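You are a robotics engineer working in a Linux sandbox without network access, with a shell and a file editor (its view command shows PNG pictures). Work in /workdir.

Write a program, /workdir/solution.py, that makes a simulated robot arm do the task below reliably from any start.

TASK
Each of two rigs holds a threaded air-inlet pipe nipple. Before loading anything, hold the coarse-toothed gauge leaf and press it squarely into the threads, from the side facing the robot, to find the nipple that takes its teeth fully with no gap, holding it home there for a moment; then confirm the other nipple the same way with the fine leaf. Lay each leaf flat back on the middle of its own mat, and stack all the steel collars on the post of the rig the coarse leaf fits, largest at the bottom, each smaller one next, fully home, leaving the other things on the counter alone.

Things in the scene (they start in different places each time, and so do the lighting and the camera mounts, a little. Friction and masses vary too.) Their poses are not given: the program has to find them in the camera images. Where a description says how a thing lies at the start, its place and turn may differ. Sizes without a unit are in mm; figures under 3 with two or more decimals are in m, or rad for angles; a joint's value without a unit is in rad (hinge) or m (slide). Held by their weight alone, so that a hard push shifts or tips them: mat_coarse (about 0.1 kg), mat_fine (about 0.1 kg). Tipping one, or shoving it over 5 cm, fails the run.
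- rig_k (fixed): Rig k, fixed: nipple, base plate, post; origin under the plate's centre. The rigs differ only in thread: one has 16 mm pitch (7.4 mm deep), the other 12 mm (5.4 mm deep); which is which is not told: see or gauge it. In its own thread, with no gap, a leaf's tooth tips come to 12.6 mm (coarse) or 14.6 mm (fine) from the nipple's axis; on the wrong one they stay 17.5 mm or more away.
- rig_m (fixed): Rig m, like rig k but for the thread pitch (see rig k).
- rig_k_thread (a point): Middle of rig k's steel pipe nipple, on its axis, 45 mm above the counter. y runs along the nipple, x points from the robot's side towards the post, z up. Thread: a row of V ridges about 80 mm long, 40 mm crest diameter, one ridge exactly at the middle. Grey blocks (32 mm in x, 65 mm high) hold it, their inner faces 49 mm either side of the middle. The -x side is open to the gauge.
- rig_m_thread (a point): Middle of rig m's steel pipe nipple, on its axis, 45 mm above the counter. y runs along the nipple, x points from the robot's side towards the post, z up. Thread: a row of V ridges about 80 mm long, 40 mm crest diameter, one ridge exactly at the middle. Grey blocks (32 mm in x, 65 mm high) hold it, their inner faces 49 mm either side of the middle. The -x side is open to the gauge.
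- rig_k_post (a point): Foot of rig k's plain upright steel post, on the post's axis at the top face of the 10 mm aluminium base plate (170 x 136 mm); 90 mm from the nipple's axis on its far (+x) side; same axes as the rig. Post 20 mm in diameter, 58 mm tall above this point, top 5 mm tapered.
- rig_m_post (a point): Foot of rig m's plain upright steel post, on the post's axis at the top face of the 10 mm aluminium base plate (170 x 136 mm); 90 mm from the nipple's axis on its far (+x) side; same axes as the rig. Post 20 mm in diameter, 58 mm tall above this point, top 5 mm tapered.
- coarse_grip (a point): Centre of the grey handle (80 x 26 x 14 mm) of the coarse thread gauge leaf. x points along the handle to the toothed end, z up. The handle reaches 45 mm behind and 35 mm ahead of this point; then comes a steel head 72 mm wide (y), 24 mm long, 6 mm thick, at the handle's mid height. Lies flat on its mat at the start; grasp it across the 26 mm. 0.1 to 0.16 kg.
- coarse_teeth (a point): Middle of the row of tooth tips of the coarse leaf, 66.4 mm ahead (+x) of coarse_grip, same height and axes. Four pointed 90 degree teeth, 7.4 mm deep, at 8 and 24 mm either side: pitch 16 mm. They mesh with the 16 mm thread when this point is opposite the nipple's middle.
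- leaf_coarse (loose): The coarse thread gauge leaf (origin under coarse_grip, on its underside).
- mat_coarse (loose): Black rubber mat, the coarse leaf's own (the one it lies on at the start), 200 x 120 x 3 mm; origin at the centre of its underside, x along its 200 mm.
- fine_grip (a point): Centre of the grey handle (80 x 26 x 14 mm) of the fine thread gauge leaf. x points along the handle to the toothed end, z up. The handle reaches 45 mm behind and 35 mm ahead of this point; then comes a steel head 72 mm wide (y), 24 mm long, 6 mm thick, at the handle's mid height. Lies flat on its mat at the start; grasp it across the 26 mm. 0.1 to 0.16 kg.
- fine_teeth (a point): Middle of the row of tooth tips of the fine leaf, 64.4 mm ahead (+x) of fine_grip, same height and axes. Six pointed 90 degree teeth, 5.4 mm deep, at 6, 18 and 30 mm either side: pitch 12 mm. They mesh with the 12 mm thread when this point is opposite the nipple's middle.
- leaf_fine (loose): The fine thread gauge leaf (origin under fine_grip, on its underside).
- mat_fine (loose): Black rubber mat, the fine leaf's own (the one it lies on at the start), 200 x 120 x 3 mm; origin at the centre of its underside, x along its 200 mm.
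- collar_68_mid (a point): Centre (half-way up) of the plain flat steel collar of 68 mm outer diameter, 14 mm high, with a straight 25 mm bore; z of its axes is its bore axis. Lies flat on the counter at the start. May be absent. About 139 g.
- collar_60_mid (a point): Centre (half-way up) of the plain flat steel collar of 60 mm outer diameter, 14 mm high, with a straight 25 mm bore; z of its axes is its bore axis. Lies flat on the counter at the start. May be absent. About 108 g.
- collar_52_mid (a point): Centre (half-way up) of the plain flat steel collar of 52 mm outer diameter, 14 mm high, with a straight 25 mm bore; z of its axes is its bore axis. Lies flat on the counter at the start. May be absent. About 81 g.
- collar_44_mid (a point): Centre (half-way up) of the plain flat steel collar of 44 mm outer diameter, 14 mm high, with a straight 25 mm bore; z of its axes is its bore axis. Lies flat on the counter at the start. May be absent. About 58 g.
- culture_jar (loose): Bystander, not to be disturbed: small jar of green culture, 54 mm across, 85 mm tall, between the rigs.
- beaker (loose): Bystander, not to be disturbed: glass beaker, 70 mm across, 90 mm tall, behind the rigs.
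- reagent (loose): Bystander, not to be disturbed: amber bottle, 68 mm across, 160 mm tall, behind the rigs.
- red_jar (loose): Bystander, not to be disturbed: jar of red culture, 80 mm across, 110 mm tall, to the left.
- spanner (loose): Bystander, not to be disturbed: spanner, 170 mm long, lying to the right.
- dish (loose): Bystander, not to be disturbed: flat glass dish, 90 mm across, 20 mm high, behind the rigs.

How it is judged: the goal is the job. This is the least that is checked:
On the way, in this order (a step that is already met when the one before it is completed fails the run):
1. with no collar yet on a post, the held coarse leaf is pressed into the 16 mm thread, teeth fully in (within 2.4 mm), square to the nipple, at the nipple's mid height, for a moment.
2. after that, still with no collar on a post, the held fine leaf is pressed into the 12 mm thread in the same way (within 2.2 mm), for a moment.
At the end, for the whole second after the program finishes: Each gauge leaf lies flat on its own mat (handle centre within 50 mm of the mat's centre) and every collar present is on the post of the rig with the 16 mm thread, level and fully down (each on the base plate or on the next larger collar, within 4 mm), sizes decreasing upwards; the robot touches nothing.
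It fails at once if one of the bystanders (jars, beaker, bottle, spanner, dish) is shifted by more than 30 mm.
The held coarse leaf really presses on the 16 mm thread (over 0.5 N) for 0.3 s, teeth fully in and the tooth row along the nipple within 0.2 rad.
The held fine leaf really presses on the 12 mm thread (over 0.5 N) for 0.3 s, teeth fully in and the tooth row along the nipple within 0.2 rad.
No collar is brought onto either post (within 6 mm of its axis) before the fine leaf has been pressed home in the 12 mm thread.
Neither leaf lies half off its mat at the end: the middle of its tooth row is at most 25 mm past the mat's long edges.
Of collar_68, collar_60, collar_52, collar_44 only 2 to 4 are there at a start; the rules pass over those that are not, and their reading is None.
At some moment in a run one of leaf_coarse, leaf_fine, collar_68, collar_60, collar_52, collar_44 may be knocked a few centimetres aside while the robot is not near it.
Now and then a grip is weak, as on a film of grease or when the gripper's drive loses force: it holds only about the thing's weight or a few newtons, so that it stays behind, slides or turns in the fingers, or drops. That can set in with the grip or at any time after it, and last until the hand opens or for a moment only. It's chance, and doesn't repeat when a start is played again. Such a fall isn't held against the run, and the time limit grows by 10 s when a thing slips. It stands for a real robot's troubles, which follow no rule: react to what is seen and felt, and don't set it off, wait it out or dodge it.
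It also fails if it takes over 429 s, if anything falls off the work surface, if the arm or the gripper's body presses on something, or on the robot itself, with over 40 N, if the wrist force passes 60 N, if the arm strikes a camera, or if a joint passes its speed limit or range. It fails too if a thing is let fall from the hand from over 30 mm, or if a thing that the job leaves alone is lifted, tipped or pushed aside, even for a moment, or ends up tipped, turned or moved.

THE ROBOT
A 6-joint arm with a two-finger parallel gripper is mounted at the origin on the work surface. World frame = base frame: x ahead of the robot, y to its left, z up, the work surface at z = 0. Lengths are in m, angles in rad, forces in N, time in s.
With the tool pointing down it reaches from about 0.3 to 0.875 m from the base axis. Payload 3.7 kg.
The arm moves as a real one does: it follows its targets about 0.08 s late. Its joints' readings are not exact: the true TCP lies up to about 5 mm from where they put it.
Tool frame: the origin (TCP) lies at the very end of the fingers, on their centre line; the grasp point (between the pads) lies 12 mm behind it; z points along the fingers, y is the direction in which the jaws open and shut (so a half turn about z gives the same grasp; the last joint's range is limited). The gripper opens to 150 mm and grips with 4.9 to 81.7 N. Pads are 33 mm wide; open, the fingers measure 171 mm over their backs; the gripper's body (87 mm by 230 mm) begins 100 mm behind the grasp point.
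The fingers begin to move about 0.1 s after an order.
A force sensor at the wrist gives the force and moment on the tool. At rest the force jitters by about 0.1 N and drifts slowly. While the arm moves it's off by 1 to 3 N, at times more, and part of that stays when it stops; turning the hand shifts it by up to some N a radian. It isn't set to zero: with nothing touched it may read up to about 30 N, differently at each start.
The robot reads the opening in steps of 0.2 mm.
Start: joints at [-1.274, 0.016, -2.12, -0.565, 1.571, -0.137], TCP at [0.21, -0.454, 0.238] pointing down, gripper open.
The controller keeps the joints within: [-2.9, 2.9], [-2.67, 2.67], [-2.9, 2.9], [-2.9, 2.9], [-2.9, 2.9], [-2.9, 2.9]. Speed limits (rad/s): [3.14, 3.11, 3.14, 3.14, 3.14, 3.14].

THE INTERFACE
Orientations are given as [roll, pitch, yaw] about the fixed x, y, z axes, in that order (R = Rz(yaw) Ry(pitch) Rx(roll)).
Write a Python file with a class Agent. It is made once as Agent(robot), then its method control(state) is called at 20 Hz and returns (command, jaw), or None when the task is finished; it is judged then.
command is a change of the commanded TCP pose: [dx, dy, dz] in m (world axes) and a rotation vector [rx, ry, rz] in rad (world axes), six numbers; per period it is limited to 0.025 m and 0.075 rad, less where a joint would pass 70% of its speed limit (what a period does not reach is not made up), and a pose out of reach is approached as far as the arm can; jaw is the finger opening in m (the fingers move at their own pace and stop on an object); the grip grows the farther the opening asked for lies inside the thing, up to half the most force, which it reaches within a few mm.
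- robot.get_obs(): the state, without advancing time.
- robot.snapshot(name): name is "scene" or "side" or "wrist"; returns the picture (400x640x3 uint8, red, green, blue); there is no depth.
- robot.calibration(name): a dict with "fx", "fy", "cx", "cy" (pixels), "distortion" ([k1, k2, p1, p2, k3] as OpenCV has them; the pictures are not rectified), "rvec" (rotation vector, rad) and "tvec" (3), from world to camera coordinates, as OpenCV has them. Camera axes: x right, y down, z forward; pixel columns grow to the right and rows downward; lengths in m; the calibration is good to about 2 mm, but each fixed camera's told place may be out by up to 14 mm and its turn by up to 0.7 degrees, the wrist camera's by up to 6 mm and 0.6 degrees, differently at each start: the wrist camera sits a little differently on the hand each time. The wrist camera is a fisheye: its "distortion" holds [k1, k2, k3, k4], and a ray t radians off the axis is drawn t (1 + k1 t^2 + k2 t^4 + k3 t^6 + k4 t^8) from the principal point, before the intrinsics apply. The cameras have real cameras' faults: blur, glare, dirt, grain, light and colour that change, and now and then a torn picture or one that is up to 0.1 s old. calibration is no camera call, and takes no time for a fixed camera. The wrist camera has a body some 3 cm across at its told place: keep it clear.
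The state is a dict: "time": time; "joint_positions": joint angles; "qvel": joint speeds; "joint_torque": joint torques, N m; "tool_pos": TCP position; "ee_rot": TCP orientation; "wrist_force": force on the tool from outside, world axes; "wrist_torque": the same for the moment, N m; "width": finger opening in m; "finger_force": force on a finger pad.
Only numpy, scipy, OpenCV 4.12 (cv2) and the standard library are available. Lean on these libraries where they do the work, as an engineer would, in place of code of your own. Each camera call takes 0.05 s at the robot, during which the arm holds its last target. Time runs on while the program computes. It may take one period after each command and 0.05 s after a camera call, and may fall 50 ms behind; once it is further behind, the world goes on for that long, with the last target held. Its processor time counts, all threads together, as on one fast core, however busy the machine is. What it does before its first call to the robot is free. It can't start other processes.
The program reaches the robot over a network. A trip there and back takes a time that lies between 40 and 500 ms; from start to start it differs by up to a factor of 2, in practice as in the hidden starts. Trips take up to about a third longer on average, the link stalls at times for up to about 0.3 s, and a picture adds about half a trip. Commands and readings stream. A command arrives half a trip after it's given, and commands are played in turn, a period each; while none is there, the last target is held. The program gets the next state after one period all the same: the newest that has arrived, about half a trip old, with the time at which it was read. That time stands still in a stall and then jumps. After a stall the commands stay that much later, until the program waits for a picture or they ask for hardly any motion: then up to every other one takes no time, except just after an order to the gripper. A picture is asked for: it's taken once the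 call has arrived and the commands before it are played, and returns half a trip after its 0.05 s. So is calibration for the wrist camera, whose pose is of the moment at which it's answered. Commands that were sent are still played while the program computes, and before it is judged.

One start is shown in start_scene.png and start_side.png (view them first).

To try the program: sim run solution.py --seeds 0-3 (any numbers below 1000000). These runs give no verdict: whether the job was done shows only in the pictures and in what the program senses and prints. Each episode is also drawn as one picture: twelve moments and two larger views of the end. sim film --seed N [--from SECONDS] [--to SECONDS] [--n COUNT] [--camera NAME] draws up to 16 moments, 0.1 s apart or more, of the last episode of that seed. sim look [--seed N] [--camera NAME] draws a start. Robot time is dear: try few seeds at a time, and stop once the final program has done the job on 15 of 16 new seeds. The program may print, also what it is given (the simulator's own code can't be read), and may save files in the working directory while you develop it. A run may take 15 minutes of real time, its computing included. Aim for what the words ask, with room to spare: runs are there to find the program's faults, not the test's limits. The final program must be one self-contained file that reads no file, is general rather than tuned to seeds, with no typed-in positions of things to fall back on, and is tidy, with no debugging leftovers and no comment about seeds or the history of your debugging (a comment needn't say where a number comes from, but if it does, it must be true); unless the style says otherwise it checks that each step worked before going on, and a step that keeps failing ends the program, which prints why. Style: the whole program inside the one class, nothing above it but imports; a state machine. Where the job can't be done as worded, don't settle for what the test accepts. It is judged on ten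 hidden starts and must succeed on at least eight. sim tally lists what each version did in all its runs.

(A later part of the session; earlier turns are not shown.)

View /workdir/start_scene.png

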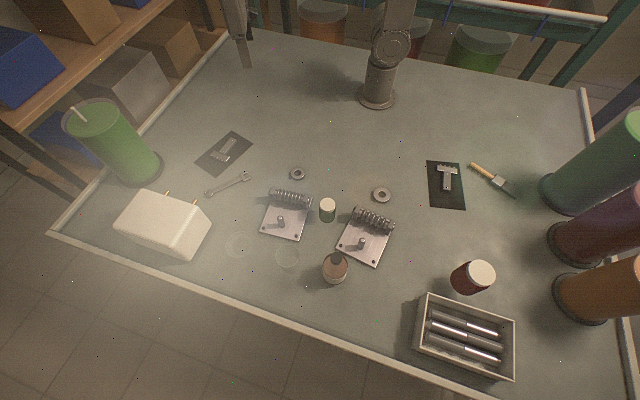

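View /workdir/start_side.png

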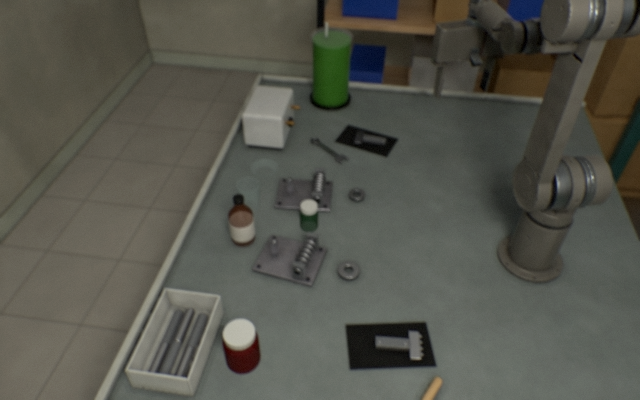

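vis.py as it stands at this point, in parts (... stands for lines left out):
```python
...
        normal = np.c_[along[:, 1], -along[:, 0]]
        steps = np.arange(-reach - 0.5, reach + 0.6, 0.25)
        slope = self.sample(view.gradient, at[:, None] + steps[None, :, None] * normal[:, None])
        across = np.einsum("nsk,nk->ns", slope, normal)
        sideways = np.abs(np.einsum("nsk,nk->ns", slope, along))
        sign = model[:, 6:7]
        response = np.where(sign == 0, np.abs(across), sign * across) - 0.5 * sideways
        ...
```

```bash
cd /workdir; cat > solution.py <<'E'
from collections import Counter, deque
from types import SimpleNamespace

import cv2
import numpy as np
from scipy import ndimage, signal
from scipy.optimize import least_squares
from scipy.spatial import cKDTree
from scipy.spatial.transform import Rotation


class Agent:
    """Gauges both nipples, lays the leaves back and stacks the collars on the coarse rig's post.

    A state machine: each state_* method is a generator that yields hand motions (dx, dy, dz, dyaw)
    and returns the name of the next state. Things are found by matching edge models to wrist
    pictures. A pose is (x, y, z, roll, pitch, yaw) of the middle of a thing's underside. The hand
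    frame is the tool frame turned upright: origin at the TCP, z up, the camera on its +x side.
    """

    PERIOD = 0.05
    TIME_LIMIT = 429.0
    MAX_TRIES = 4

    # Robot
    WRIST_OFFSET = 0.067        # the TCP lies this far beside the plane of the arm
    MAX_TWIST = 2.8             # usable range of the last joint
    MIN_REACH = 0.31
    HOVER = 0.125               # the empty hand travels and looks from this height
    CREEP = 0.006               # speed wherever contact is possible
    TIP_GAP = 0.003             # fingertips above the underside of what they grasp
    FINGER_GAP = 0.007          # room between an open finger and what it grasps

    # Parts
    COARSE, FINE = 0.016, 0.012
    TOOTH_DEPTH = {COARSE: 0.0074, FINE: 0.0054}
    HEAD_END = 0.059
    LEAF_GRASP = 0.010          # ahead of the handle's centre, towards the heavy head
    CREST = 0.020
    NIPPLE = np.array([-0.045, 0.0, 0.045])
    POST_FOOT = np.array([0.045, 0.0, 0.010])
    POST_HEIGHT = 0.058
    COLLAR_SIZES = (0.068, 0.060, 0.052, 0.044)
    THICKNESS = 0.014           # of a collar and of a leaf's handle
    MAT_THICKNESS = 0.003

    # Vision
    CELL = 0.002
    COUNTER = (0.2, 0.86, -0.64, 0.64)
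    FLAT = (0.01, 0.01, 0.0002, 0.002, 0.002, 0.1)      # how far a fit may stray from its first guess
    LEVEL = (0.01, 0.01, 0.005, 0.005, 0.005, 0.1)
    LOOSE = (0.01, 0.01, 0.01, 0.2, 0.2, 0.1)

    def __init__(self, robot):
        cv2.setNumThreads(1)
        self.robot = robot
        self.state = None
        self.recent = deque(maxlen=4)
        self.at = None              # commanded x, y, z, yaw of the hand
        self.jaw = 0.15
        self.lag = None             # from giving a command to reading its effect
        self.lens = None
        self.hand_eye = None
        self.rigs, self.leaves, self.collars, self.bystanders = [], [], [], []
        self.clutter = None
        self.thing = None           # the leaf or collar being dealt with
        self.grip = None            # its frame in the hand frame while it is held
        self.stack_yaw = None
        self.failures = Counter()
        self.enter("survey")

    # ------------------------------------------------------------------ state machine

    def control(self, state):
        self.state = state
        if not self.recent or state["time"] > self.recent[-1]["time"]:
            self.recent.append(state)
        if self.grip is not None and state["width"] < self.thing.width - 0.005:
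            self.grip = None
            self.enter(self.retry("recover", "slipped out of the fingers"))
        while self.steps is not None:
            try:
                step = next(self.steps)
            except StopIteration as finished:
                self.enter(finished.value)
            else:
                self.at = self.at + step
                return np.r_[step[:3], 0.0, 0.0, step[3]], self.jaw
        return None

    def enter(self, name):
        self.steps = None if name in ("done", "failed") else getattr(self, "state_" + name)()

    def report(self, text):
        print(f"{self.state['time']:6.1f} s  {self.thing.name + ': ' if self.thing else ''}{text}")

    def retry(self, next_state, reason):
        """Counts a failed step; names the state to go on with, or ends the run if it keeps failing."""
        key = self.thing and self.thing.name, reason
        self.failures[key] += 1
        if self.failures[key] >= self.MAX_TRIES:
            self.report(f"giving up after {self.MAX_TRIES} tries: {reason}")
            return "failed"
        self.report(reason)
        return next_state

    # ------------------------------------------------------------------ states

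    def state_survey(self):
        """Calibrates the wrist camera and finds everything on the counter."""
        self.read_wrist_camera()
        fixed = [self.fixed_view(name) for name in ("scene", "side")]
        self.jaw = 0.15
        views = yield from self.sweep()
        if not self.calibrate_on_fingers(views):
            return self.retry("survey", "cannot see the finger pads")
        plan = self.plan_view(views, 0.012, self.COUNTER)
        self.clutter = plan
        rigs = self.search(plan, self.plate_edges(), np.arange(-0.6, 0.61, 0.04), 2)
        mats = self.search(self.plan_view(views, self.MAT_THICKNESS, self.COUNTER), self.mat_edges(),
                           np.arange(-np.pi / 2, np.pi / 2, 0.06), 2)
        if min(score for score, _ in rigs + mats) < 0.45:
            return self.retry("survey", "cannot find both rigs and both mats")
        self.rigs = [SimpleNamespace(pose=pose, pitch=None) for _, pose in rigs]
        if not self.identify_leaves(views, [pose for _, pose in mats]):
            return self.retry("survey", "cannot find a leaf on each mat")
        self.collars = [self.new_collar(pose, size) for pose, size in self.spot_collars(plan)]
        self.find_bystanders(fixed, views)
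        return "inspect_rigs"

    def state_inspect_rigs(self):
        """Measures each rig from close by and tells the threads apart by their outline."""
        self.jaw = 0.05
        leaning = []
        for rig in sorted(self.rigs, key=lambda r: -r.pose[1]):
            view = yield from self.look_at(self.on(rig.pose, (-0.03, 0, 0)), rig.pose[5])
            rig.pose, support = self.fit([view], self.plate_edges(), rig.pose, self.LEVEL)
            if support < 0.4:
                return self.retry("survey", "a rig is not where it seemed to be")
            coarse, fine = (self.fit([view], self.thread_edges(pitch), rig.pose, [0.001] * 6, (1.5,))[1]
                            for pitch in (self.COARSE, self.FINE))
            leaning.append((coarse - fine, rig))
        for (_, rig), pitch in zip(sorted(leaning, key=lambda item: item[0]), (self.FINE, self.COARSE)):
            rig.pitch = pitch
        return "choose"

    def state_choose(self):
        """Picks the next thing to deal with: coarse leaf, fine leaf, then the collars from the largest."""
        yield from ()
        self.thing = next((t for t in self.leaves + self.collars if not t.placed), None)
        if self.state["time"] > self.TIME_LIMIT - 5:
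            self.report("giving up: out of time")
            return "failed"
        if self.thing is None:
            return "final_check"
        return "size_collars" if self.thing.is_collar and self.stack_yaw is None else "locate"

    def state_size_collars(self):
        """Looks at every collar from close by to settle the order, and at the post they go on."""
        self.thing = None
        for collar in sorted(self.collars, key=lambda c: c.pose[1]):
            view = yield from self.look_at(collar.pose)
            seen = self.spot_collars(self.plan_view([view], 0.014, self.around(collar.pose, 0.12)))
            others = [c for c in self.collars if c is not collar]
            seen = [pose for pose, _ in seen if all(self.apart(pose, c.pose) > 0.02 for c in others)]
            self.collars = others
            if seen:
                pose = min(seen, key=lambda p: self.apart(p, collar.pose))
                if self.apart(pose, collar.pose) > 0.02:
                    view = yield from self.look_at(pose)
                size, pose = self.size_collar(view, pose)
                self.collars.append(self.new_collar(pose, size))
        self.collars.sort(key=lambda c: -c.width)
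        sizes = [round(c.width * 1000) for c in self.collars]
        if len(sizes) < 2 or len(set(sizes)) < len(sizes):
            return self.retry("recount_collars", "the collars seen do not make up a set")
        self.report(f"collars to stack: {sizes}")
        rig = self.rig_for(self.COARSE)
        self.stack_yaw = self.best_yaw(self.on(rig.pose, self.POST_FOOT), self.collars[0].width, rig.pose[5], 0.02)
        view = yield from self.look_at(self.on(rig.pose, self.POST_FOOT), self.stack_yaw)
        self.measure_rig(view, rig)
        return "choose"

    def state_recount_collars(self):
        views = yield from self.sweep()
        spotted = self.spot_collars(self.plan_view(views, 0.014, self.COUNTER))
        self.collars = [self.new_collar(pose, size) for pose, size in spotted]
        return "size_collars"

    def state_locate(self):
        """Finds the thing afresh, since it may have been knocked or dropped."""
        thing = self.thing
        self.jaw = thing.width + 2 * self.FINGER_GAP
        if (yield from self.measure(thing)):
            return "grasp"
        if thing.is_collar and (yield from self.seen_on_post(thing)):
            self.report("it is on the post")
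            thing.placed = True
            return "choose"
        views = yield from self.sweep()
        pose = self.spot(thing, views, self.COUNTER)
        if pose is not None:
            thing.pose = pose
        return self.retry("locate", "not found where it was last")

    def state_grasp(self):
        """Grasps the thing, lifts it a little and checks how it sits in the fingers."""
        thing = self.thing
        point = self.on(thing.pose, (0 if thing.is_collar else self.LEAF_GRASP, 0, self.THICKNESS / 2))
        if thing.is_collar:
            yaw, backwards = self.best_yaw(point, thing.width, self.bearing(point), point[2] - 0.007), False
        else:
            backwards = abs(self.twist(point, thing.pose[5])) > self.MAX_TWIST
            yaw = thing.pose[5] + np.pi * backwards
        goal = np.r_[point[:2], point[2] - self.THICKNESS / 2 + self.TIP_GAP, yaw]
        yield from self.glide(self.raised(goal, self.HOVER))
        yield from self.go(self.raised(goal, goal[2] + self.THICKNESS + 0.002), 0.15)
        if (yield from self.feel(goal, 4.0)):
            yield from self.relax(0.001)
            if self.at[2] > goal[2] + 0.007:
                thing.disturbed = True
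                return self.retry("recover", "the fingers landed on something")
        yield from self.set_jaw(thing.width - 0.010)
        if abs(self.state["width"] - thing.width) > 0.003 or self.state["finger_force"] < 10:
            return self.retry("recover", "no firm grip")
        grip = np.linalg.inv(self.hand()) @ self.frame(thing.pose)
        self.grip = self.frame([grip[0, 3], 0, grip[2, 3], 0, 0, np.pi * backwards])
        yield from self.go(self.raised(self.at, self.at[2] + 0.025), 0.06)
        if backwards:
            return "turn_leaf"
        if not self.check_grip(self.look()):
            return self.retry("set_down", "it sits askew in the fingers")
        if thing.is_collar:
            return "stack"
        return "set_down" if thing.gauged else "gauge"

    def state_turn_leaf(self):
        """Turns a leaf that points where the wrist cannot, so that it can be taken teeth first."""
        leaf = self.thing
        middle = self.on(leaf.mat, (0, 0, self.MAT_THICKNESS))
        side = 1 if self.wrap(leaf.mat[5] - self.bearing(middle)) > 0 else -1
        yield from self.lay(middle, self.bearing(middle) + np.pi + 0.6 * side)
        return self.retry("locate", "turned on its mat to bring it within the wrist's range")

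    def state_gauge(self):
        """Presses the leaf into its thread from the robot's side and confirms that it is home."""
        leaf, rig = self.thing, self.rig_for(self.thing.pitch)
        home = self.CREST - self.TOOTH_DEPTH[leaf.pitch]
        standoff = self.standoff(rig, home)
        yield from self.carry(self.gauge_pose(rig, standoff), rise=0.03)
        view = self.look()
        if not self.check_grip(view):
            return self.retry("set_down", "it sits askew in the fingers")
        self.measure_rig(view, rig)
        yield from self.go(self.raised(self.gauge_pose(rig, standoff), self.at[2]))
        touched = yield from self.feel(self.gauge_pose(rig, standoff), 5.0, 2 * self.CREEP)
        if not touched:
            view = self.look()
            self.check_grip(view)
            self.measure_rig(view, rig)
            yield from self.go(self.gauge_pose(rig, standoff))
            yield from self.settle()
            idle = self.force()
            yield from self.feel(self.gauge_pose(rig, home - 0.003), 3.0, self.CREEP / 2)
        pushes = []
        for _ in range(0 if touched else 20):
            pushes.append((idle - self.force()) @ self.frame(rig.pose)[:3, 0])
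            yield np.zeros(4)
        view = self.look()
        steady = self.check_grip(view)
        self.measure_rig(view, rig)
        in_rig = np.linalg.inv(self.frame(rig.pose)) @ view.hand @ self.grip
        miss = self.apply(in_rig, self.teeth(leaf)) - self.NIPPLE + (home, 0, 0)
        skew, push = self.pose_of(in_rig)[5], min(pushes, default=0.0)
        self.report(f"gap {-miss[0] * 1000:.1f} mm, sideways {miss[1] * 1000:.1f} mm, "
                    f"skew {skew:.3f} rad, pressing with {push:.1f} N")
        if not touched:
            yield from self.glide(self.gauge_pose(rig, standoff), 0.02)
        yield from self.go(self.raised(self.at, self.at[2] + 0.035), 0.08)
        if steady and push > 1.5 and np.abs(miss[:2]).max() < 0.0013 and abs(skew) < 0.04:
            leaf.gauged = True
            return "set_down"
        if steady and -miss[0] > 0.0025 and abs(miss[1]) < 0.0013 and not self.leaves[0].gauged:
            self.rigs[0].pitch, self.rigs[1].pitch = self.rigs[1].pitch, self.rigs[0].pitch
            return self.retry("gauge", "this thread leaves a gap")
        return self.retry("set_down", "the teeth were not pressed home")

    def state_set_down(self):
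        """Lays a leaf on the middle of its mat, or a badly held collar back on the counter."""
        thing = self.thing
        if thing.is_collar:
            yield from self.lay(thing.spare_spot, thing.spare_yaw)
            return "locate"
        yield from self.lay(self.on(thing.mat, (0, 0, self.MAT_THICKNESS)), thing.mat[5])
        if not thing.gauged:
            return "locate"
        thing.placed = yield from self.seen_on_mat(thing)
        return "choose" if thing.placed else self.retry("locate", "it does not lie on the middle of its mat")

    def state_stack(self):
        """Lowers the collar over the post until it rests on the plate or on the collar before it."""
        collar, rig = self.thing, self.rig_for(self.COARSE)
        seat = self.seat()
        top = self.on(rig.pose, self.POST_FOOT + (0, 0, self.POST_HEIGHT))
        yield from self.carry(self.aim((0, 0, 0), top, self.stack_yaw), rise=0.012)
        if not self.check_grip(self.look()):
            return self.retry("set_down", "it sits askew in the fingers")
        yield from self.go(self.aim((0, 0, 0), top + (0, 0, 0.003), self.stack_yaw))
        blocked = yield from self.feel(self.aim((0, 0, 0), top - (0, 0, 0.008), self.stack_yaw), 8.0)
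        if not blocked:
            blocked = yield from self.feel(self.aim((0, 0, 0), seat + (0, 0, 0.005), self.stack_yaw), 8.0, 3 * self.CREEP)
        if not blocked:
            yield from self.feel(self.aim((0, 0, 0), seat - (0, 0, 0.003), self.stack_yaw), 4.0)
        yield from self.relax()
        height = (self.hand() @ self.grip)[2, 3]
        if height > max(top[2] - 0.012, seat[2] + 0.004):
            yield from self.go(self.raised(self.at, top[2] + 0.02), 0.05)
            return self.retry("set_down", "it caught on the top of the post")
        self.report(f"let go {(height - seat[2]) * 1000:.1f} mm above its seat")
        yield from self.release()
        collar.placed = yield from self.seen_on_post(collar)
        return "choose" if collar.placed else self.retry("locate", "it is not seated on the post")

    def state_recover(self):
        """Gets the empty hand clear after a slip or a missed grasp."""
        thing = self.thing
        thing.disturbed = True
        thing.pose[:2] = self.state["tool_pos"][:2]
        yield from self.settle(sync=False)
        yield from self.release()
        return "locate"

    def state_final_check(self):
        """Makes sure that no leaf has been knocked since and that no collar is left on the counter."""
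        views = yield from self.sweep()
        left = [pose for pose, _ in self.spot_collars(self.plan_view(views, 0.014, self.COUNTER))]
        for pose in left:
            view = yield from self.look_at(pose)
            size, pose = self.size_collar(view, pose)
            collar = self.new_collar(pose, size)
            if self.support([view], collar.edges, pose) > 0.6:
                if size >= self.collars[-1].width:
                    self.report("giving up: a collar that belongs lower in the stack is still on the counter")
                    return "failed"
                self.collars.append(collar)
                return self.retry("choose", "a collar is still on the counter")
        for leaf in sorted(self.leaves, key=lambda l: self.apart(l.pose, self.at)):
            leaf.placed = yield from self.seen_on_mat(leaf)
            if not leaf.placed:
                return self.retry("choose", f"the {leaf.name} has moved on its mat")
        self.report("finished")
        return "done"

    # ------------------------------------------------------------------ handling

    def lay(self, spot, yaw):
        """Sets the held thing down on a spot, turned to the given yaw, and lets go."""
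        thing = self.thing
        middle = (0 if thing.is_collar else self.LEAF_GRASP, 0, 0)
        hand_yaw = yaw - self.pose_of(self.grip)[5]
        yield from self.carry(self.aim(middle, spot, hand_yaw), rise=0.025)
        goal = self.aim(middle, spot, hand_yaw)
        yield from self.settle()
        if not (yield from self.feel(self.raised(goal, goal[2] + 0.005), 5.0, 2 * self.CREEP)):
            yield from self.feel(self.raised(goal, goal[2] - 0.004), 4.0)
        yield from self.relax()
        thing.pose = self.pose_of(self.hand() @ self.grip)
        thing.disturbed = False
        yield from self.release()

    def release(self):
        self.grip = None
        yield from self.set_jaw(max(self.jaw, max(self.thing.width, self.state["width"]) + 0.010))
        yield from self.glide(self.raised(self.at, self.at[2] + 0.015), 0.05)
        yield from self.glide(self.raised(self.at, max(self.at[2], self.HOVER)))

    def aim(self, point, target, yaw):
        """The hand pose, at this yaw, that brings a point of the held thing to the target."""
        return np.r_[target - self.on([0, 0, 0, 0, 0, yaw], self.apply(self.grip, point)), yaw]

    def gauge_pose(self, rig, distance):
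        """The hand pose that holds the teeth square to the nipple at this distance from its axis."""
        target = self.on(rig.pose, self.NIPPLE - (distance, 0, 0))
        return self.aim(self.teeth(self.thing), target, rig.pose[5] - self.pose_of(self.grip)[5])

    def teeth(self, leaf):
        return np.array([self.HEAD_END + self.TOOTH_DEPTH[leaf.pitch], 0, self.THICKNESS / 2])

    def seat(self):
        """Where the underside of the next collar comes to rest."""
        below = sum(collar.placed for collar in self.collars)
        return self.on(self.rig_for(self.COARSE).pose, self.POST_FOOT + (0, 0, below * self.THICKNESS))

    def rig_for(self, pitch):
        return next(rig for rig in self.rigs if rig.pitch == pitch)

    def counter_height(self, spot):
        """The counter's height in the arm's slightly bent coordinates, from the rigs and mats near by."""
        known = np.array([rig.pose for rig in self.rigs] + [leaf.mat for leaf in self.leaves if leaf.mat_measured])
        return np.average(known[:, 2], weights=[1 / (self.apart(pose, spot) ** 2 + 0.002) for pose in known])

    # ------------------------------------------------------------------ keeping clear

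    def obstacles(self):
        """Points (x, y, height) that cover everything known, except the thing being dealt with."""
        parts = [self.disc(*bystander) for bystander in self.bystanders]
        for rig in self.rigs:
            parts.append(self.slab(rig.pose, -0.085, 0.085, 0.068, 0.010))
            parts.append(self.slab(rig.pose, -0.065, -0.025, 0.068, 0.065))
            parts.append(self.disc(self.on(rig.pose, self.POST_FOOT), 0.010, 0.068))
        for leaf in self.leaves:
            parts.append(self.slab(leaf.mat, -0.1, 0.1, 0.06, 0.004))
            if leaf is not self.thing:
                parts.append(self.slab(leaf.pose, -0.045, 0.066, 0.036, 0.017))
        parts += [self.disc(c.pose, c.width / 2, self.THICKNESS) for c in self.collars
                  if c is not self.thing and not c.placed]
        return np.vstack(parts)

    def slab(self, pose, back, front, half_width, height):
        x, y = np.meshgrid(np.linspace(back, front, int((front - back) / 0.005) + 2),
                           np.linspace(-half_width, half_width, int(half_width / 0.0025) + 2))
        flat = self.on([pose[0], pose[1], 0, 0, 0, pose[-1]], np.c_[x.ravel(), y.ravel(), 0 * x.ravel()])
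        return flat + (0, 0, height)

    def disc(self, centre, radius, height):
        radii = np.linspace(0.002, radius, int(radius / 0.008) + 2)
        return np.vstack([self.circle(centre[0], centre[1], height, r)[:, :3] for r in radii])

    def best_yaw(self, centre, width, preferred, floor):
        """The hand's yaw that leaves most room for fingers and body around a collar standing at this height."""
        points = self.obstacles()
        low, tall, taller = (cKDTree(points[points[:, 2] > h, :2]) for h in (floor, 0.07, 0.115))
        reach = width / 2 + self.FINGER_GAP + 0.005

        def merit(yaw):
            pose = np.array([centre[0], centre[1], 0, 0, 0, yaw])
            fingers = np.vstack([self.slab(np.r_[self.on(pose, (0, side * reach, 0)), yaw], -0.018, 0.018, 0.006, 0)
                                 for side in (1, -1)])[:, :2]
            body = self.slab(pose, -0.044, 0.044, 0.115, 0)[:, :2]
            cells = (fingers - self.clutter.corner).T / self.CELL
            clutter = ndimage.map_coordinates(np.abs(self.clutter.unsigned), cells, order=0).mean()
            return (min(low.query(fingers)[0].min(), 0.012) + min(tall.query(fingers)[0].min(), 0.025)
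                    + min(taller.query(body)[0].min(), 0.04) - 0.006 * clutter - 0.001 * abs(yaw - preferred))

        return max(preferred + np.linspace(-np.pi / 2, np.pi / 2, 25), key=merit)

    def standoff(self, rig, home):
        """How far from the nipple's axis to bring the teeth down: outside the crests, if the jar leaves room."""
        jar, radius, _ = self.bystanders[0]
        for distance in np.linspace(self.CREST + 0.004, home + 0.003, 5):
            hand = self.gauge_pose(rig, distance)
            outline = np.vstack([self.slab(hand, -0.045 - self.LEAF_GRASP, 0, 0.013, 0),
                                 self.slab(hand, -0.02, 0.02, 0.025, 0)])
            if np.linalg.norm(outline[:, :2] - jar[:2], axis=1).min() > radius + 0.003:
                break
        return distance

    def carry(self, goal, rise):
        """Takes the held thing to just above the goal, low and around whatever it must not fall on."""
        points = self.obstacles()
        reach = 0.05 if self.thing.is_collar else 0.08
        hazards = [(cKDTree(points[points[:, 2] > h, :2]), cost) for h, cost in ((0.005, 1), (0.02, 3), (0.07, 15))]
        start, u = self.at[:2], np.linspace(0, 1, 80)[:, None]

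        def curve(bend):
            return (1 - u) ** 2 * start + 2 * u * (1 - u) * ((start + goal[:2]) / 2 + bend) + u ** 2 * goal[:2]

        def risk(path):
            rate = 1 + 100 * (np.linalg.norm(path, axis=1) < self.MIN_REACH)
            for tree, cost in hazards:
                rate = rate + cost * np.clip(1.5 - tree.query(path, distance_upper_bound=0.15)[0] / reach, 0, 1)
            return rate[1:] @ np.linalg.norm(np.diff(path, axis=0), axis=1)

        bends = np.linspace(-0.3, 0.3, 11)
        path = min((curve(np.array([dx, dy])) for dx in bends for dy in bends), key=risk)
        beneath = cKDTree(points[:, :2]).query_ball_point(path, reach)
        needed = np.array([points[near, 2].max(initial=0.014) for near in beneath]) + 0.022
        needed = np.minimum(needed, self.HOVER + 0.01)
        needed[-1] = max(needed[-1], goal[2] + rise)
        along = np.r_[0, np.cumsum(np.linalg.norm(np.diff(path, axis=0), axis=1))]
        heights = (needed - 0.8 * np.abs(along[:, None] - along)).max(1)
        yield from self.glide(self.raised(self.at, heights[0]), 0.1)
        yield from self.follow(np.c_[path, heights], goal[3], 0.25)
        yield from self.go(self.raised(goal, goal[2] + rise), 0.1)

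    # ------------------------------------------------------------------ motion

    def hand(self, state=None):
        state = state or self.state
        return self.frame(np.r_[state["tool_pos"], state["ee_rot"]]) @ np.diag([1.0, -1.0, -1.0, 1.0])

    def force(self):
        return np.mean([state["wrist_force"] for state in self.recent], axis=0)

    def bearing(self, spot):
        """The first joint's angle with the hand over this spot."""
        spot = np.asarray(spot)
        return np.arctan2(spot[..., 1], spot[..., 0]) - np.arcsin(self.WRIST_OFFSET / np.hypot(spot[..., 0], spot[..., 1]))

    def twist(self, spot, yaw):
        """The last joint's angle with the hand over this spot at this yaw."""
        return self.wrap(self.bearing(spot) - yaw)

    def follow(self, path, yaw, speed):
        """Runs smoothly along a path, turning the last joint the way that keeps it within its range."""
        path = np.vstack([self.at[:3], path])
        along = np.r_[0, np.cumsum(np.linalg.norm(np.diff(path, axis=0), axis=1) + 1e-9)]
        twists = self.twist(path[0], self.at[3]), self.twist(path[-1], yaw)
        turn = abs(twists[1] - twists[0]) + abs(self.bearing(path[-1]) - self.bearing(path[0]))
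        duration = max(1.5 * along[-1] / speed, 1.5 * turn / 1.3, np.sqrt(6 * along[-1] / 0.8))
        u = np.linspace(0, 1, int(duration / self.PERIOD) + 3)[1:]
        u = u * u * (3 - 2 * u)
        spots = np.column_stack([np.interp(u * along[-1], along, column) for column in path.T])
        for pose in np.c_[spots, self.bearing(spots) - np.interp(u, (0, 1), twists)]:
            yield pose - self.at

    def glide(self, goal, speed=0.35):
        yield from self.follow([goal[:3]], goal[3], speed)

    def go(self, goal, speed=0.35):
        """Moves to a pose and comes to rest there."""
        for _ in range(2):
            yield from self.glide(goal, speed)
            yield from self.settle()
            if np.linalg.norm(self.at[:3] - goal[:3]) < 0.0005 and abs(self.wrap(self.at[3] - goal[3])) < 0.005:
                break

    def settle(self, sync=True):
        """Waits until the arm is at rest; with sync, takes the pose read then as the commanded one."""
        start = self.state["time"]
        while True:
            yield np.zeros(4)
            waited = self.state["time"] - start
            still = np.ptp([state["tool_pos"] for state in self.recent], axis=0).max() < 0.00015
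            arrived = np.linalg.norm(self.state["tool_pos"] - self.at[:3]) < 0.0003
            if waited > 2.5 or (still and waited > self.lag + (0 if arrived else 0.4)):
                break
        if sync:
            self.at = np.r_[self.state["tool_pos"], self.at[3] + self.wrap(self.state["ee_rot"][2] - self.at[3])]

    def feel(self, goal, limit, speed=CREEP):
        """Moves straight towards a pose until the force changes by the limit; tells whether it did.

        The command never runs far ahead of the last reading, so a stalled link cannot build up force.
        """
        idle = self.force()
        start = self.at.copy()
        way = np.r_[goal[:3] - start[:3], self.wrap(goal[3] - start[3])]
        count = int(np.linalg.norm(way[:3]) / (speed * self.PERIOD)) + 1
        sent = blocked = 0
        while sent < count and blocked < 40 and np.linalg.norm(self.state["wrist_force"] - idle) < limit:
            if np.linalg.norm(self.at[:3] - self.state["tool_pos"]) < speed * (self.lag + 0.1) + 0.0005:
                sent, blocked = sent + 1, 0
                yield way / count
            else:
                blocked += 1
                yield np.zeros(4)
        yield from self.settle(sync=False)
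        return sent < count or np.linalg.norm(self.force() - idle) > limit

    def relax(self, lift=0.0):
        """Takes the load off a contact by commanding the pose the hand really has."""
        yield from self.glide(np.r_[self.state["tool_pos"] + (0, 0, lift), self.at[3]], 0.02)
        yield from self.settle(sync=False)

    def set_jaw(self, opening):
        self.jaw = opening
        start = self.state["time"]
        while True:
            yield np.zeros(4)
            waited = self.state["time"] - start
            if waited > 3 or (waited > self.lag + 0.4 and np.ptp([s["width"] for s in self.recent]) < 0.0003):
                return

    # ------------------------------------------------------------------ looking

    def read_wrist_camera(self):
        """Reads the wrist camera's lens and told place, and times the trip to the robot."""
        before = self.robot.get_obs()
        self.lens = self.robot.calibration("wrist")
        after = self.robot.get_obs()
        self.lag = float(np.clip(after["time"] - before["time"], 0.15, 0.55)) + 0.15
        self.hand_eye = self.camera_frame(self.lens) @ self.hand(after)
        if self.at is None:
            self.at = np.r_[after["tool_pos"], after["ee_rot"][2]]

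    def calibrate_on_fingers(self, views):
        """Corrects the camera's place on the hand from where the open finger pads appear."""
        image = np.median([view.image / np.median(view.image[:230]) for view in views], axis=0) * 100
        view = self.make_view(image, self.lens, self.hand_eye, True)
        shift, support = self.fit([view], self.pad_edges(self.state["width"]), np.zeros(6),
                                  [0.004] * 3 + [0.005] * 3, (10, 6, 3, 1.5, 1.5))
        self.hand_eye = self.hand_eye @ self.frame(shift)
        for view in views:
            view.to_camera = self.hand_eye @ np.linalg.inv(view.hand)
        return support > 0.6

    def fixed_view(self, name):
        lens = self.robot.calibration(name)
        return self.make_view(self.robot.snapshot(name), lens, self.camera_frame(lens), False)

    def look(self):
        """A wrist picture, with the parts hidden by the gripper marked as such."""
        image = self.robot.snapshot("wrist")
        state = self.robot.get_obs()
        hand = self.hand(state)
        view = self.make_view(image, self.lens, self.hand_eye @ np.linalg.inv(hand), True)
        view.hand = hand
        view.clear[308:] = 0
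        for side in (1, -1):
            self.hide(view, self.apply(hand, [(x * half, side * (state["width"] / 2 + y), z) for x in (1, -1)
                                              for y in (-0.002, 0.013) for z, half in ((0, 0.019), (0.11, 0.026))]))
        return view

    def look_at(self, spot, yaw=None):
        """Takes a picture with the camera straight above a spot."""
        yaw = self.bearing(spot) if yaw is None else yaw
        place = spot[:2] - self.on([0, 0, 0, 0, 0, yaw], np.linalg.inv(self.hand_eye)[:3, 3])[:2]
        place *= max(1, self.MIN_REACH / np.linalg.norm(place))
        yield from self.go(np.r_[place, self.HOVER, yaw])
        return self.look()

    def sweep(self):
        """Takes pictures along an arc over the counter, starting from the nearer end."""
        views = []
        for angle in np.radians([50, 25, 0, -25, -50]) * (1 if self.at[1] > 0 else -1):
            yield from self.glide(np.array([0.47 * np.cos(angle), 0.47 * np.sin(angle), 0.25, angle]), 0.45)
            yield from self.settle()
            views.append(self.look())
        return views

    # ------------------------------------------------------------------ finding things

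    def identify_leaves(self, views, mats):
        """Finds the leaf on each mat and tells them apart by their teeth."""
        found = []
        for mat in mats:
            plan = self.plan_view(views, 0.014, self.around(mat, 0.16))
            found.append({pitch: self.search(plan, self.leaf_edges(pitch), np.arange(-np.pi, np.pi, 0.1), 1)[0]
                          for pitch in (self.COARSE, self.FINE)})
        order = sorted((0, 1), key=lambda i: found[i][self.FINE][0] - found[i][self.COARSE][0])
        self.leaves = []
        for i, pitch, name in zip(order, (self.COARSE, self.FINE), ("coarse leaf", "fine leaf")):
            score, pose = found[i][pitch]
            if score < 0.5:
                return False
            self.leaves.append(SimpleNamespace(
                name=name, is_collar=False, pitch=pitch, width=0.026, edges=self.leaf_edges(pitch), pose=pose,
                mat=mats[i], mat_measured=False, gauged=False, placed=False, disturbed=False))
        return True

    def new_collar(self, pose, size):
        return SimpleNamespace(name=f"{size * 1000:.0f} mm collar", is_collar=True, width=size, pose=pose,
                               edges=self.collar_edges(size), placed=False, disturbed=False,
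                               spare_spot=pose[:3].copy(), spare_yaw=self.bearing(pose))

    def spot_collars(self, plan, sizes=COLLAR_SIZES, least=0.52):
        """Poses and likely sizes of the rings that show both a bore and a rim, away from the posts."""
        bore = self.score_map(plan, self.circle(0, 0, 0, 0.0125)).clip(0)
        scores = [np.sqrt(bore * self.score_map(plan, self.circle(0, 0, 0, size / 2, count=64)).clip(0)) for size in sizes]
        posts = [self.on(rig.pose, self.POST_FOOT) for rig in self.rigs]
        return [(np.r_[spot, self.counter_height(spot), 0, 0, 0], sizes[index])
                for score, spot, index in self.peaks(plan, scores, 0.035, 6)
                if score > least and min(self.apart(spot, post) for post in posts) > 0.02]

    def size_collar(self, view, pose):
        """The diameter and pose that fit a collar best in a picture from straight above."""
        fits = {size: self.fit([view], self.collar_edges(size), pose, self.FLAT, (3, 1.5)) for size in self.COLLAR_SIZES}
        size = max(fits, key=lambda s: fits[s][1])
        return size, fits[size][0]

    def find_bystanders(self, fixed, views):
        """Places the small jar, the bottle and the red jar as (centre, radius, height)."""
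        green, red = (-0.5, 1, -0.5), (1, -0.5, -0.5)
        between = sorted(rig.pose[1] for rig in self.rigs)
        jar = self.find_colour(fixed + views, green, (0.015, 0.035, 0.055), (0.33, 0.85, between[0] - 0.05, between[1] + 0.05))
        plan = self.plan_view(views, 0.085, self.around(jar, 0.065))
        score, lid = self.search(plan, self.circle(0, 0, 0, 0.025, 1, 64), [0.0], 1)[0]
        bottle = self.find_colour(fixed, red, (0.015, 0.06, 0.1, 0.125), (0.55, 0.98, -0.28, 0.28))
        red_jar = self.find_colour(fixed, red, (0.02, 0.05, 0.08), (0.45, 0.85, 0.28, 0.56))
        self.bystanders = [(lid, 0.027, 0.085) if score > 0.55 else (jar, 0.045, 0.085),
                           (bottle, 0.034, 0.160), (red_jar, 0.05, 0.110)]

    def find_colour(self, views, colour, heights, box):
        """The spot in the box over which the pictures agree most on seeing this colour."""
        grid = self.grid(box, 0.005, 0.0)
        total, count = 0, 1e-3
        for view in views:
            image = cv2.GaussianBlur(view.image.astype(np.float32), (0, 0), 1)
            image /= np.median(image[100:300, 160:480], axis=(0, 1)) + 1
            tint = np.clip(image @ np.float32(colour) / (image.sum(2) + 0.3) / 0.12 - 0.25, 0, 1)
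            for height in heights:
                pixels = self.project(view, grid + (0, 0, height))
                weight = self.sample(view.clear, pixels) * (1 if view.fisheye else 2)
                total, count = total + self.sample(tint, pixels) * weight, count + weight
        score = ndimage.gaussian_filter(total / count, 3)
        return grid[np.unravel_index(score.argmax(), score.shape)]

    def spot(self, thing, views, box):
        """The rough pose of a known thing within the box, or None."""
        plan = self.plan_view(views, 0.015, box)
        if not thing.is_collar:
            score, pose = self.search(plan, thing.edges, np.arange(-np.pi, np.pi, 0.1), 1)[0]
            return pose if score > 0.45 else None
        others = [c for c in self.collars if c is not thing and not c.placed]
        for pose, _ in self.spot_collars(plan, [thing.width], 0.4):
            if all(self.apart(pose, other.pose) > 0.012 for other in others):
                return pose
        return None

    def measure(self, thing):
        """Finds a thing near its last known place and measures its pose; tells whether that worked."""
        for _ in range(2):
            centre = self.on(thing.pose, (0 if thing.is_collar else 0.02, 0, 0))
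            view = yield from self.look_at(centre, self.viewing_yaw(thing))
            pose = self.spot(thing, [view], self.around(centre, 0.16))
            if pose is None:
                return False
            moved, thing.pose = self.apart(pose, thing.pose), pose
            if moved < 0.02:
                break
        pose[2] = self.counter_height(pose)
        if not thing.is_collar:
            self.measure_mat(view, thing)
            pose[2] = self.counter_height(pose) + self.MAT_THICKNESS
        thing.pose, support = self.fit([view], thing.edges, pose, self.FLAT)
        if thing.disturbed or support < 0.6:
            second = yield from self.look_at(self.on([*centre[:2], 0, 0, 0, self.at[3]], (-0.03, 0.07, 0)), self.at[3])
            raised, support = max((self.fit([view, second], thing.edges, thing.pose + (0, 0, lift, 0, 0, 0), self.LOOSE)
                                   for lift in (0, 0.012, 0.024, 0.04)), key=lambda result: result[1])
            if raised[2] > pose[2] + 0.004:
                thing.pose = raised
        return support > 0.4

    def viewing_yaw(self, thing):
        """A yaw close to that of the grasp to come, so that the camera's small errors cancel."""
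        if thing.is_collar or thing.gauged or abs(self.twist(thing.pose, thing.pose[5])) > 1.5:
            return self.bearing(thing.pose)
        return thing.pose[5]

    def measure_mat(self, view, leaf):
        pose, support = self.fit([view], self.mat_edges(), leaf.mat, self.LEVEL, (10, 5, 3, 1.5, 1.5))
        if support > 0.6:
            pose[3:5] = 0
            leaf.mat, leaf.mat_measured = pose, True

    def measure_rig(self, view, rig):
        """Refines a rig's pose in a close picture, leaving out what the held leaf hides."""
        if self.grip is not None:
            for back, front, half in ((-0.047, 0.035, 0.016), (0.033, self.teeth(self.thing)[0] + 0.002, 0.039)):
                corners = [(x, y, z) for x in (back, front) for y in (-half, half) for z in (0.003, 0.012)]
                self.hide(view, self.apply(view.hand @ self.grip, corners))
        edges = np.vstack([self.plate_edges(), self.thread_edges(rig.pitch), self.top_edges()])
        pose, support = self.fit([view], edges, rig.pose, self.LEVEL, (4, 2.5, 1.5, 1.5))
        if support > 0.35:
            rig.pose = pose

    def check_grip(self, view):
        """Measures where the held thing sits in the fingers; tells whether it is still level and in place."""
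        thing = self.thing
        expected = self.pose_of(view.hand @ self.grip)
        point = np.zeros(3) if thing.is_collar else self.teeth(thing)
        free, support = self.fit([view], thing.edges, expected, (0.005, 0.002, 0.004, 0.05, 0.1, 0.03), (8, 4, 2, 1.5))
        sag = (self.on(expected, point) - self.on(free, point))[2]
        if support < 0.3 or abs(sag) > 0.004 or np.abs(free[3:5]).max() > 0.15:
            thing.disturbed = True
            return False
        start = np.r_[free[:2], expected[2:5], free[5]]
        level, _ = self.fit([view], thing.edges, start, (0.003, 0.002, 0.0002, 0.001, 0.001, 0.02), (2.5, 1.5, 1.5))
        self.grip = np.linalg.inv(view.hand) @ self.frame(level)
        return True

    def seen_on_mat(self, leaf):
        """Looks whether a leaf lies flat along the middle of its mat."""
        if not (yield from self.measure(leaf)):
            return False
        on_mat = np.linalg.inv(self.frame(leaf.mat)) @ self.frame(leaf.pose)
        handle, teeth = on_mat[:3, 3], self.apply(on_mat, self.teeth(leaf))
        return np.linalg.norm(handle[:2]) < 0.025 and abs(teeth[1]) < 0.035 and handle[2] < 0.006

    def seen_on_post(self, collar):
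        """Looks whether a collar lies around the post at the height of its seat."""
        rig = self.rig_for(self.COARSE)
        view = yield from self.look_at(self.on(rig.pose, self.POST_FOOT), self.stack_yaw)
        self.measure_rig(view, rig)
        seat, rim = self.seat(), self.circle(0, 0, self.THICKNESS, collar.width / 2, count=64)
        pose, support = max((self.fit([view], rim, np.r_[seat + (dx, dy, 0), 0, 0, 0], self.FLAT, (2, 1.5))
                             for dx in (-0.0015, 0.0015) for dy in (-0.0015, 0.0015)), key=lambda result: result[1])
        return support > 0.5 and self.apart(pose, seat) < 0.005

    # ------------------------------------------------------------------ edge models
    # A row is a point, the edge's direction there, and +1 / -1 / 0 for brighter / darker / either on its left.

    def pad_edges(self, opening):
        return np.vstack([self.polyline([(x, side * opening / 2, z) for x, z in
                                         ((0.015, 0.0033), (-0.0145, 0.0033), (-0.0145, 0.058))], side, 0.0015)
                          for side in (1, -1)])

    def mat_edges(self):
        x, y, z = 0.0997, 0.0597, self.MAT_THICKNESS
        return self.polyline([(x, y, z), (-x, y, z), (-x, -y, z), (x, -y, z), (x, y, z)], -1, 0.004)

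    def plate_edges(self):
        x, y, z = 0.0842, 0.067, 0.010
        bolts = [self.circle(bx, by, 0.014, 0.005, -1, 12) for bx in (-0.07, 0.07) for by in (-0.055, 0.055)]
        return np.vstack([self.polyline([(-0.015, -y, z), (x, -y, z), (x, y, z), (-0.015, y, z)], 0, 0.004),
                          self.polyline([(-0.07, y, z), (-x, y, z), (-x, -y, z), (-0.07, -y, z)], 0, 0.004), *bolts])

    def thread_edges(self, pitch):
        depth, count = self.TOOTH_DEPTH[pitch], int(0.038 / pitch)
        flanks = ((self.CREST - depth, -depth), (self.CREST, 0), (self.CREST - depth, depth))
        return np.vstack([self.polyline([self.NIPPLE + (side * r, k * pitch + y, 0.001) for r, y in flanks], 0, 0.0025)
                          for side in (1, -1) for k in range(-count, count + 1)])

    def top_edges(self):
        """The top of the post and of the two blocks."""
        corners = ((-0.016, 0.050), (0.016, 0.050), (0.016, 0.0625), (-0.016, 0.0625), (-0.016, 0.050))
        blocks = [self.polyline([(self.NIPPLE[0] + x, side * y, 0.065) for x, y in corners], 0, 0.005) for side in (1, -1)]
        return np.vstack([self.circle(self.POST_FOOT[0], 0, self.POST_FOOT[2] + self.POST_HEIGHT, 0.0053, count=16), *blocks])

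    def leaf_edges(self, pitch):
        depth, end, z, top = self.TOOTH_DEPTH[pitch], self.HEAD_END, 0.010, self.THICKNESS
        tips = np.arange(0.5 * pitch, 0.031, pitch)
        teeth = [self.polyline([(end, y - depth, z), (end + depth, y, z), (end, y + depth, z)], 0, 0.002)
                 for y in np.r_[-tips, tips]]
        head = [self.polyline([(0.035, side * 0.013, z), (0.035, side * 0.036, z), (end, side * 0.036, z)]) for side in (1, -1)]
        handle = self.polyline([(0.033, 0.013, top), (-0.045, 0.013, top), (-0.045, -0.013, top), (0.033, -0.013, top)])
        return np.vstack([*teeth, *head, handle])

    def collar_edges(self, size):
        return np.vstack([self.circle(0, 0, self.THICKNESS, size / 2, count=48),
                          self.circle(0, 0, self.THICKNESS, 0.0125, count=32)])

    @staticmethod
    def polyline(corners, sign=0, step=0.003):
        rows = []
        for a, b in zip(np.array(corners[:-1], float), np.array(corners[1:], float)):
            length = np.linalg.norm(b - a)
            count = max(2, round(length / step))
            rows += [np.r_[a + (b - a) * (i + 0.5) / count, (b - a) / length, sign] for i in range(count)]
        return np.array(rows)

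    @staticmethod
    def circle(x, y, z, radius, sign=0, count=40):
        angles = np.linspace(0, 2 * np.pi, count, endpoint=False)
        c, s, one = np.cos(angles), np.sin(angles), np.ones(count)
        return np.c_[x + radius * c, y + radius * s, z * one, -s, c, 0 * one, sign * one]

    # ------------------------------------------------------------------ pictures

    @staticmethod
    def make_view(image, lens, to_camera, fisheye):
        view = SimpleNamespace(image=image, to_camera=to_camera, fisheye=fisheye)
        view.matrix = np.array([[lens["fx"], 0, lens["cx"]], [0, lens["fy"], lens["cy"]], [0, 0, 1]], float)
        view.distortion = np.array(lens["distortion"], float)
        grey = cv2.cvtColor(image.astype(np.float32), cv2.COLOR_RGB2GRAY)
        view.grey = grey / max(float(np.median(grey[:300:2, ::2])), 1.0)
        smooth = cv2.GaussianBlur(view.grey, (0, 0), 0.6)
        view.gradient = np.dstack([cv2.Scharr(smooth, -1, 1, 0), cv2.Scharr(smooth, -1, 0, 1)]) / 32
        view.noise = 0.008 + 2.5 * float(np.median(np.linalg.norm(view.gradient[:300:2, ::2], axis=2)))
        view.clear = np.zeros(grey.shape, np.float32)
        view.clear[3:-3, 3:-3] = 1
        return view

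    def project(self, view, points):
        local = self.apply(view.to_camera, points.reshape(-1, 3))
        local[:, 2] = np.maximum(local[:, 2], 1e-3)
        if view.fisheye:
            pixels = cv2.fisheye.distortPoints((local[:, :2] / local[:, 2:])[None], view.matrix, view.distortion)
        else:
            pixels = cv2.projectPoints(local, np.zeros(3), np.zeros(3), view.matrix, view.distortion)[0]
        return pixels.reshape(*points.shape[:-1], 2)

    def hide(self, view, corners):
        cv2.fillConvexPoly(view.clear, cv2.convexHull(self.project(view, corners).round().astype(np.int32)), 0)

    @staticmethod
    def sample(image, pixels):
        return cv2.remap(image, pixels.astype(np.float32), None, cv2.INTER_LINEAR)

    # ------------------------------------------------------------------ rough search in a plan view

    @staticmethod
    def grid(box, cell, z):
        xs, ys = np.arange(box[0], box[1], cell), np.arange(box[2], box[3], cell)
        return np.stack(np.broadcast_arrays(xs[:, None], ys[None], z), -1)

    @staticmethod
    def around(spot, half):
        return spot[0] - half, spot[0] + half, spot[1] - half, spot[1] + half

    def plan_view(self, views, z, box):
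        """Edge directions, as complex numbers, on the level plane at height z, merged over the views."""
        grid = self.grid(box, self.CELL, z)
        signed, unsigned, total = 0, 0, 0.02
        for view in views:
            pixels = self.project(view, grid)
            flat = cv2.GaussianBlur(self.sample(view.grey, pixels), (0, 0), 0.6)
            slope = (cv2.Scharr(flat, -1, 0, 1) + 1j * cv2.Scharr(flat, -1, 1, 0)) / 32
            size = np.abs(slope) + 1e-9
            strength = size ** 2 / (size ** 2 + view.noise ** 2)
            eye = np.linalg.inv(view.to_camera)[:3, 3]
            slant = np.hypot(grid[..., 0] - eye[0], grid[..., 1] - eye[1]) / (eye[2] - z)
            weight = cv2.erode(self.sample(view.clear, pixels), np.ones((5, 5), np.uint8)) * np.exp(-(slant / 0.55) ** 2)
            signed = signed + weight * strength * slope / size
            unsigned = unsigned + weight * strength * (slope / size) ** 2
            total = total + weight
        return SimpleNamespace(signed=(signed / total).astype(np.complex64),
                               unsigned=(unsigned / total).astype(np.complex64), corner=grid[0, 0, :2])

    def score_map(self, plan, edges, yaw=0.0):
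        """How well the edge model, at this yaw, agrees with the plan view at every place (at most 1)."""
        spots = (edges[:, 0] + 1j * edges[:, 1]) * np.exp(1j * yaw) / self.CELL
        left = 1j * (edges[:, 3] + 1j * edges[:, 4]) * np.exp(1j * yaw)
        half = int(np.abs(spots).max()) + 2
        cells = np.round(spots.real).astype(int) + half, np.round(spots.imag).astype(int) + half
        score = 0
        for field, values in ((plan.signed, left * edges[:, 6]), (plan.unsigned, left ** 2 * (edges[:, 6] == 0))):
            if values.any():
                kernel = np.zeros((2 * half + 1, 2 * half + 1), np.complex64)
                np.add.at(kernel, cells, values / len(edges))
                score = score + signal.correlate(field, kernel, "same", "fft").real
        return score

    def peaks(self, plan, scores, spacing, count):
        """The best separate places as (score, spot, index of the map that is best there)."""
        best, found = np.max(scores, axis=0), []
        for _ in range(count):
            i, j = np.unravel_index(best.argmax(), best.shape)
            found.append((best[i, j], plan.corner + self.CELL * np.array([i, j]), np.argmax([s[i, j] for s in scores])))
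            cv2.circle(best, (int(j), int(i)), int(spacing / self.CELL), -1.0, -1)
        return found

    def search(self, plan, edges, yaws, count):
        """The best separate matches of an edge model as (score, pose)."""
        scores = [self.score_map(plan, edges, yaw) for yaw in yaws]
        return [(score, np.r_[spot, 0, 0, 0, yaws[index]]) for score, spot, index in self.peaks(plan, scores, 0.13, count)]

    # ------------------------------------------------------------------ exact fit in the pictures

    def match_edges(self, view, edges, pose, reach):
        """Looks across each model edge, up to reach pixels either way, for the picture's edge."""
        placed = self.frame(pose)
        points = self.apply(placed, edges[:, :3])
        pixels = self.project(view, points)
        along = self.project(view, points + 1e-4 * edges[:, 3:6] @ placed[:3, :3].T) - pixels
        along /= np.linalg.norm(along, axis=1, keepdims=True) + 1e-12
        normal = np.c_[along[:, 1], -along[:, 0]]
        steps = np.arange(-reach - 0.5, reach + 0.6, 0.25)
        slope = self.sample(view.gradient, pixels[:, None] + steps[None, :, None] * normal[:, None])
        across, sideways = (np.einsum("nsk,nk->ns", slope, direction) for direction in (normal, along))
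        response = np.where(edges[:, 6:] == 0, np.abs(across), edges[:, 6:] * across) - 0.5 * np.abs(sideways)
        response = ndimage.gaussian_filter1d(response, 1.5, axis=1)
        peak = (response > np.roll(response, 1, 1)) & (response >= np.roll(response, -1, 1))
        peak[:, [0, -1]] = False
        merit = peak * np.sqrt(response.clip(0)) * np.exp(-0.5 * (steps / reach) ** 2)
        best = merit.argmax(1).clip(1, len(steps) - 2)
        before, top, after = (response[np.arange(len(edges)), best + i] for i in (-1, 0, 1))
        offset = steps[best] + 0.25 * np.clip(0.5 * (after - before) / np.maximum(2 * top - before - after, 1e-9), -1, 1)
        visible = self.sample(view.clear, pixels[None])[0] > 0.99
        strength = (merit.max(1) > 0) * visible * top ** 2 / (top ** 2 + view.noise ** 2)
        return SimpleNamespace(pixels=pixels + offset[:, None] * normal, normal=normal, offset=offset,
                               strength=strength, visible=visible)

    def fit(self, views, edges, guess, leeway, reaches=(5, 3, 1.5, 1.5)):
        """The pose near the guess that lays the edge model on the pictures' edges, and its support."""
        guess, leeway, shift = np.array(guess, float), np.array(leeway), np.zeros(6)

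        def residuals(shift, matches, scale):
            points = self.on(guess + shift * leeway, edges[:, :3])
            parts = [shift]
            for view, match in zip(views, matches):
                miss = ((self.project(view, points) - match.pixels) * match.normal).sum(1) / scale
                parts.append(np.sign(miss) * np.sqrt(match.strength * np.log1p(miss ** 2)))
            return np.concatenate(parts)

        for reach in reaches:
            matches = [self.match_edges(view, edges, guess + shift * leeway, reach) for view in views]
            shift = least_squares(residuals, shift, xtol=1e-3, ftol=1e-4, max_nfev=12, args=(matches, 0.3 * reach)).x
        pose = guess + shift * leeway
        return pose, self.support(views, edges, pose)

    def support(self, views, edges, pose):
        """The share of the model's visible edges that the pictures bear out."""
        matches = [self.match_edges(view, edges, pose, 1.5) for view in views]
        hits = sum(match.strength @ np.exp(-0.5 * (match.offset / 0.8) ** 2) for match in matches)
        return hits / max(sum(match.visible.sum() for match in matches), 0.4 * len(edges) * len(views))

    # ------------------------------------------------------------------ geometry

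    @staticmethod
    def frame(pose):
        matrix = np.eye(4)
        matrix[:3, :3] = Rotation.from_euler("xyz", pose[3:]).as_matrix()
        matrix[:3, 3] = pose[:3]
        return matrix

    @staticmethod
    def camera_frame(lens):
        matrix = np.eye(4)
        matrix[:3, :3] = Rotation.from_rotvec(np.array(lens["rvec"], float)).as_matrix()
        matrix[:3, 3] = lens["tvec"]
        return matrix

    @staticmethod
    def pose_of(matrix):
        return np.r_[matrix[:3, 3], Rotation.from_matrix(matrix[:3, :3]).as_euler("xyz")]

    @staticmethod
    def apply(matrix, points):
        return np.asarray(points, float) @ matrix[:3, :3].T + matrix[:3, 3]

    def on(self, pose, points):
        """World coordinates of points given in the frame of a pose."""
        return self.apply(self.frame(pose), points)

    @staticmethod
    def raised(hand_pose, z):
        return np.array([hand_pose[0], hand_pose[1], z, hand_pose[3]])

    @staticmethod
    def apart(a, b):
        return float(np.hypot(a[0] - b[0], a[1] - b[1]))

    @staticmethod
    def wrap(angle):
        return (angle + np.pi) % (2 * np.pi) - np.pi
E
cat > devtail.py <<'E'

import pickle, time, sys, traceback
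Base = Agent
class Agent(Base):
    def __init__(s, robot):
        s.log=[]; s.fits=[]; s.imgs=[]; s.names=[]; s.sname=''
        super().__init__(robot)
    def enter(s,name):
        s.sname=name; s.names.append((s.state['time'] if s.state else 0,name)); super().enter(name)
    def make_view(s,image,lens,to_camera,fisheye):
        v=Base.make_view(image,lens,to_camera,fisheye); v.idx=len(s.imgs); s.imgs.append((image,lens,fisheye,s.state['time'],s.sname)); return v
    def fit(s,views,edges,guess,leeway,reaches=(5,3,1.5,1.5)):
        p,q=super().fit(views,edges,guess,leeway,reaches)
        f=sys._getframe(1)
        while f.f_code.co_name.startswith('<'): f=f.f_back
        s.fits.append(dict(t=s.state['time'],who=f.f_code.co_name,state=s.sname,views=[(v.idx,v.to_camera,getattr(v,'hand',None),np.packbits(v.clear>0)) for v in views],edges=edges,guess=np.array(guess),leeway=leeway,reaches=reaches,pose=p.copy(),q=q))
        return p,q
    def control(s,st):
        try: r=super().control(st)
        except Exception:
            print(traceback.format_exc()); r=None
        s.log.append(dict(st,at=s.at.copy(),jaw=s.jaw,name=s.sname,held=s.grip is not None))
        if r is None or st['time']>425:
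            tag='%d'%(time.time()*100%1e7); print('log',tag,'lag',s.lag)
            pickle.dump(dict(log=s.log,fits=s.fits,imgs=s.imgs,names=s.names,by=s.bystanders,rigs=s.rigs,leaves=s.leaves,collars=s.collars,he=s.hand_eye),open('r/%s.pkl'%tag,'wb'))
            return None
        return r
E
mkdir -p r; cat solution.py devtail.py > dev.py; time sim run dev.py --seeds 4
```

```text
seed 4: ran (258.52 s, 3.12 s of it while the program computed)
  peaks (forces smoothed over 0.04 s; joint_speed as a share of its limit): {'wrist_N': 36.66, 'joint_speed': 0.39}
  printed:
      49.6 s  coarse leaf: gap 0.1 mm, sideways -0.3 mm, skew -0.001 rad, pressing with 7.2 N
      96.4 s  fine leaf: gap -0.7 mm, sideways -0.5 mm, skew -0.001 rad, pressing with 6.9 N
     119.4 s  collars to stack: [68, 52, 44]
     150.2 s  68 mm collar: let go 0.9 mm above its seat
     180.4 s  52 mm collar: let go 0.6 mm above its seat
     202.2 s  44 mm collar: it sits askew in the fingers
     235.0 s  44 mm collar: let go 1.1 mm above its seat
     256.4 s  finished
    log 2493997 lag 0.3
seed 4 drawn, picture: /workdir/pics/film_13_4.png
1 run

real	5m27.280s
user	0m0.024s
sys	0m0.014s
```

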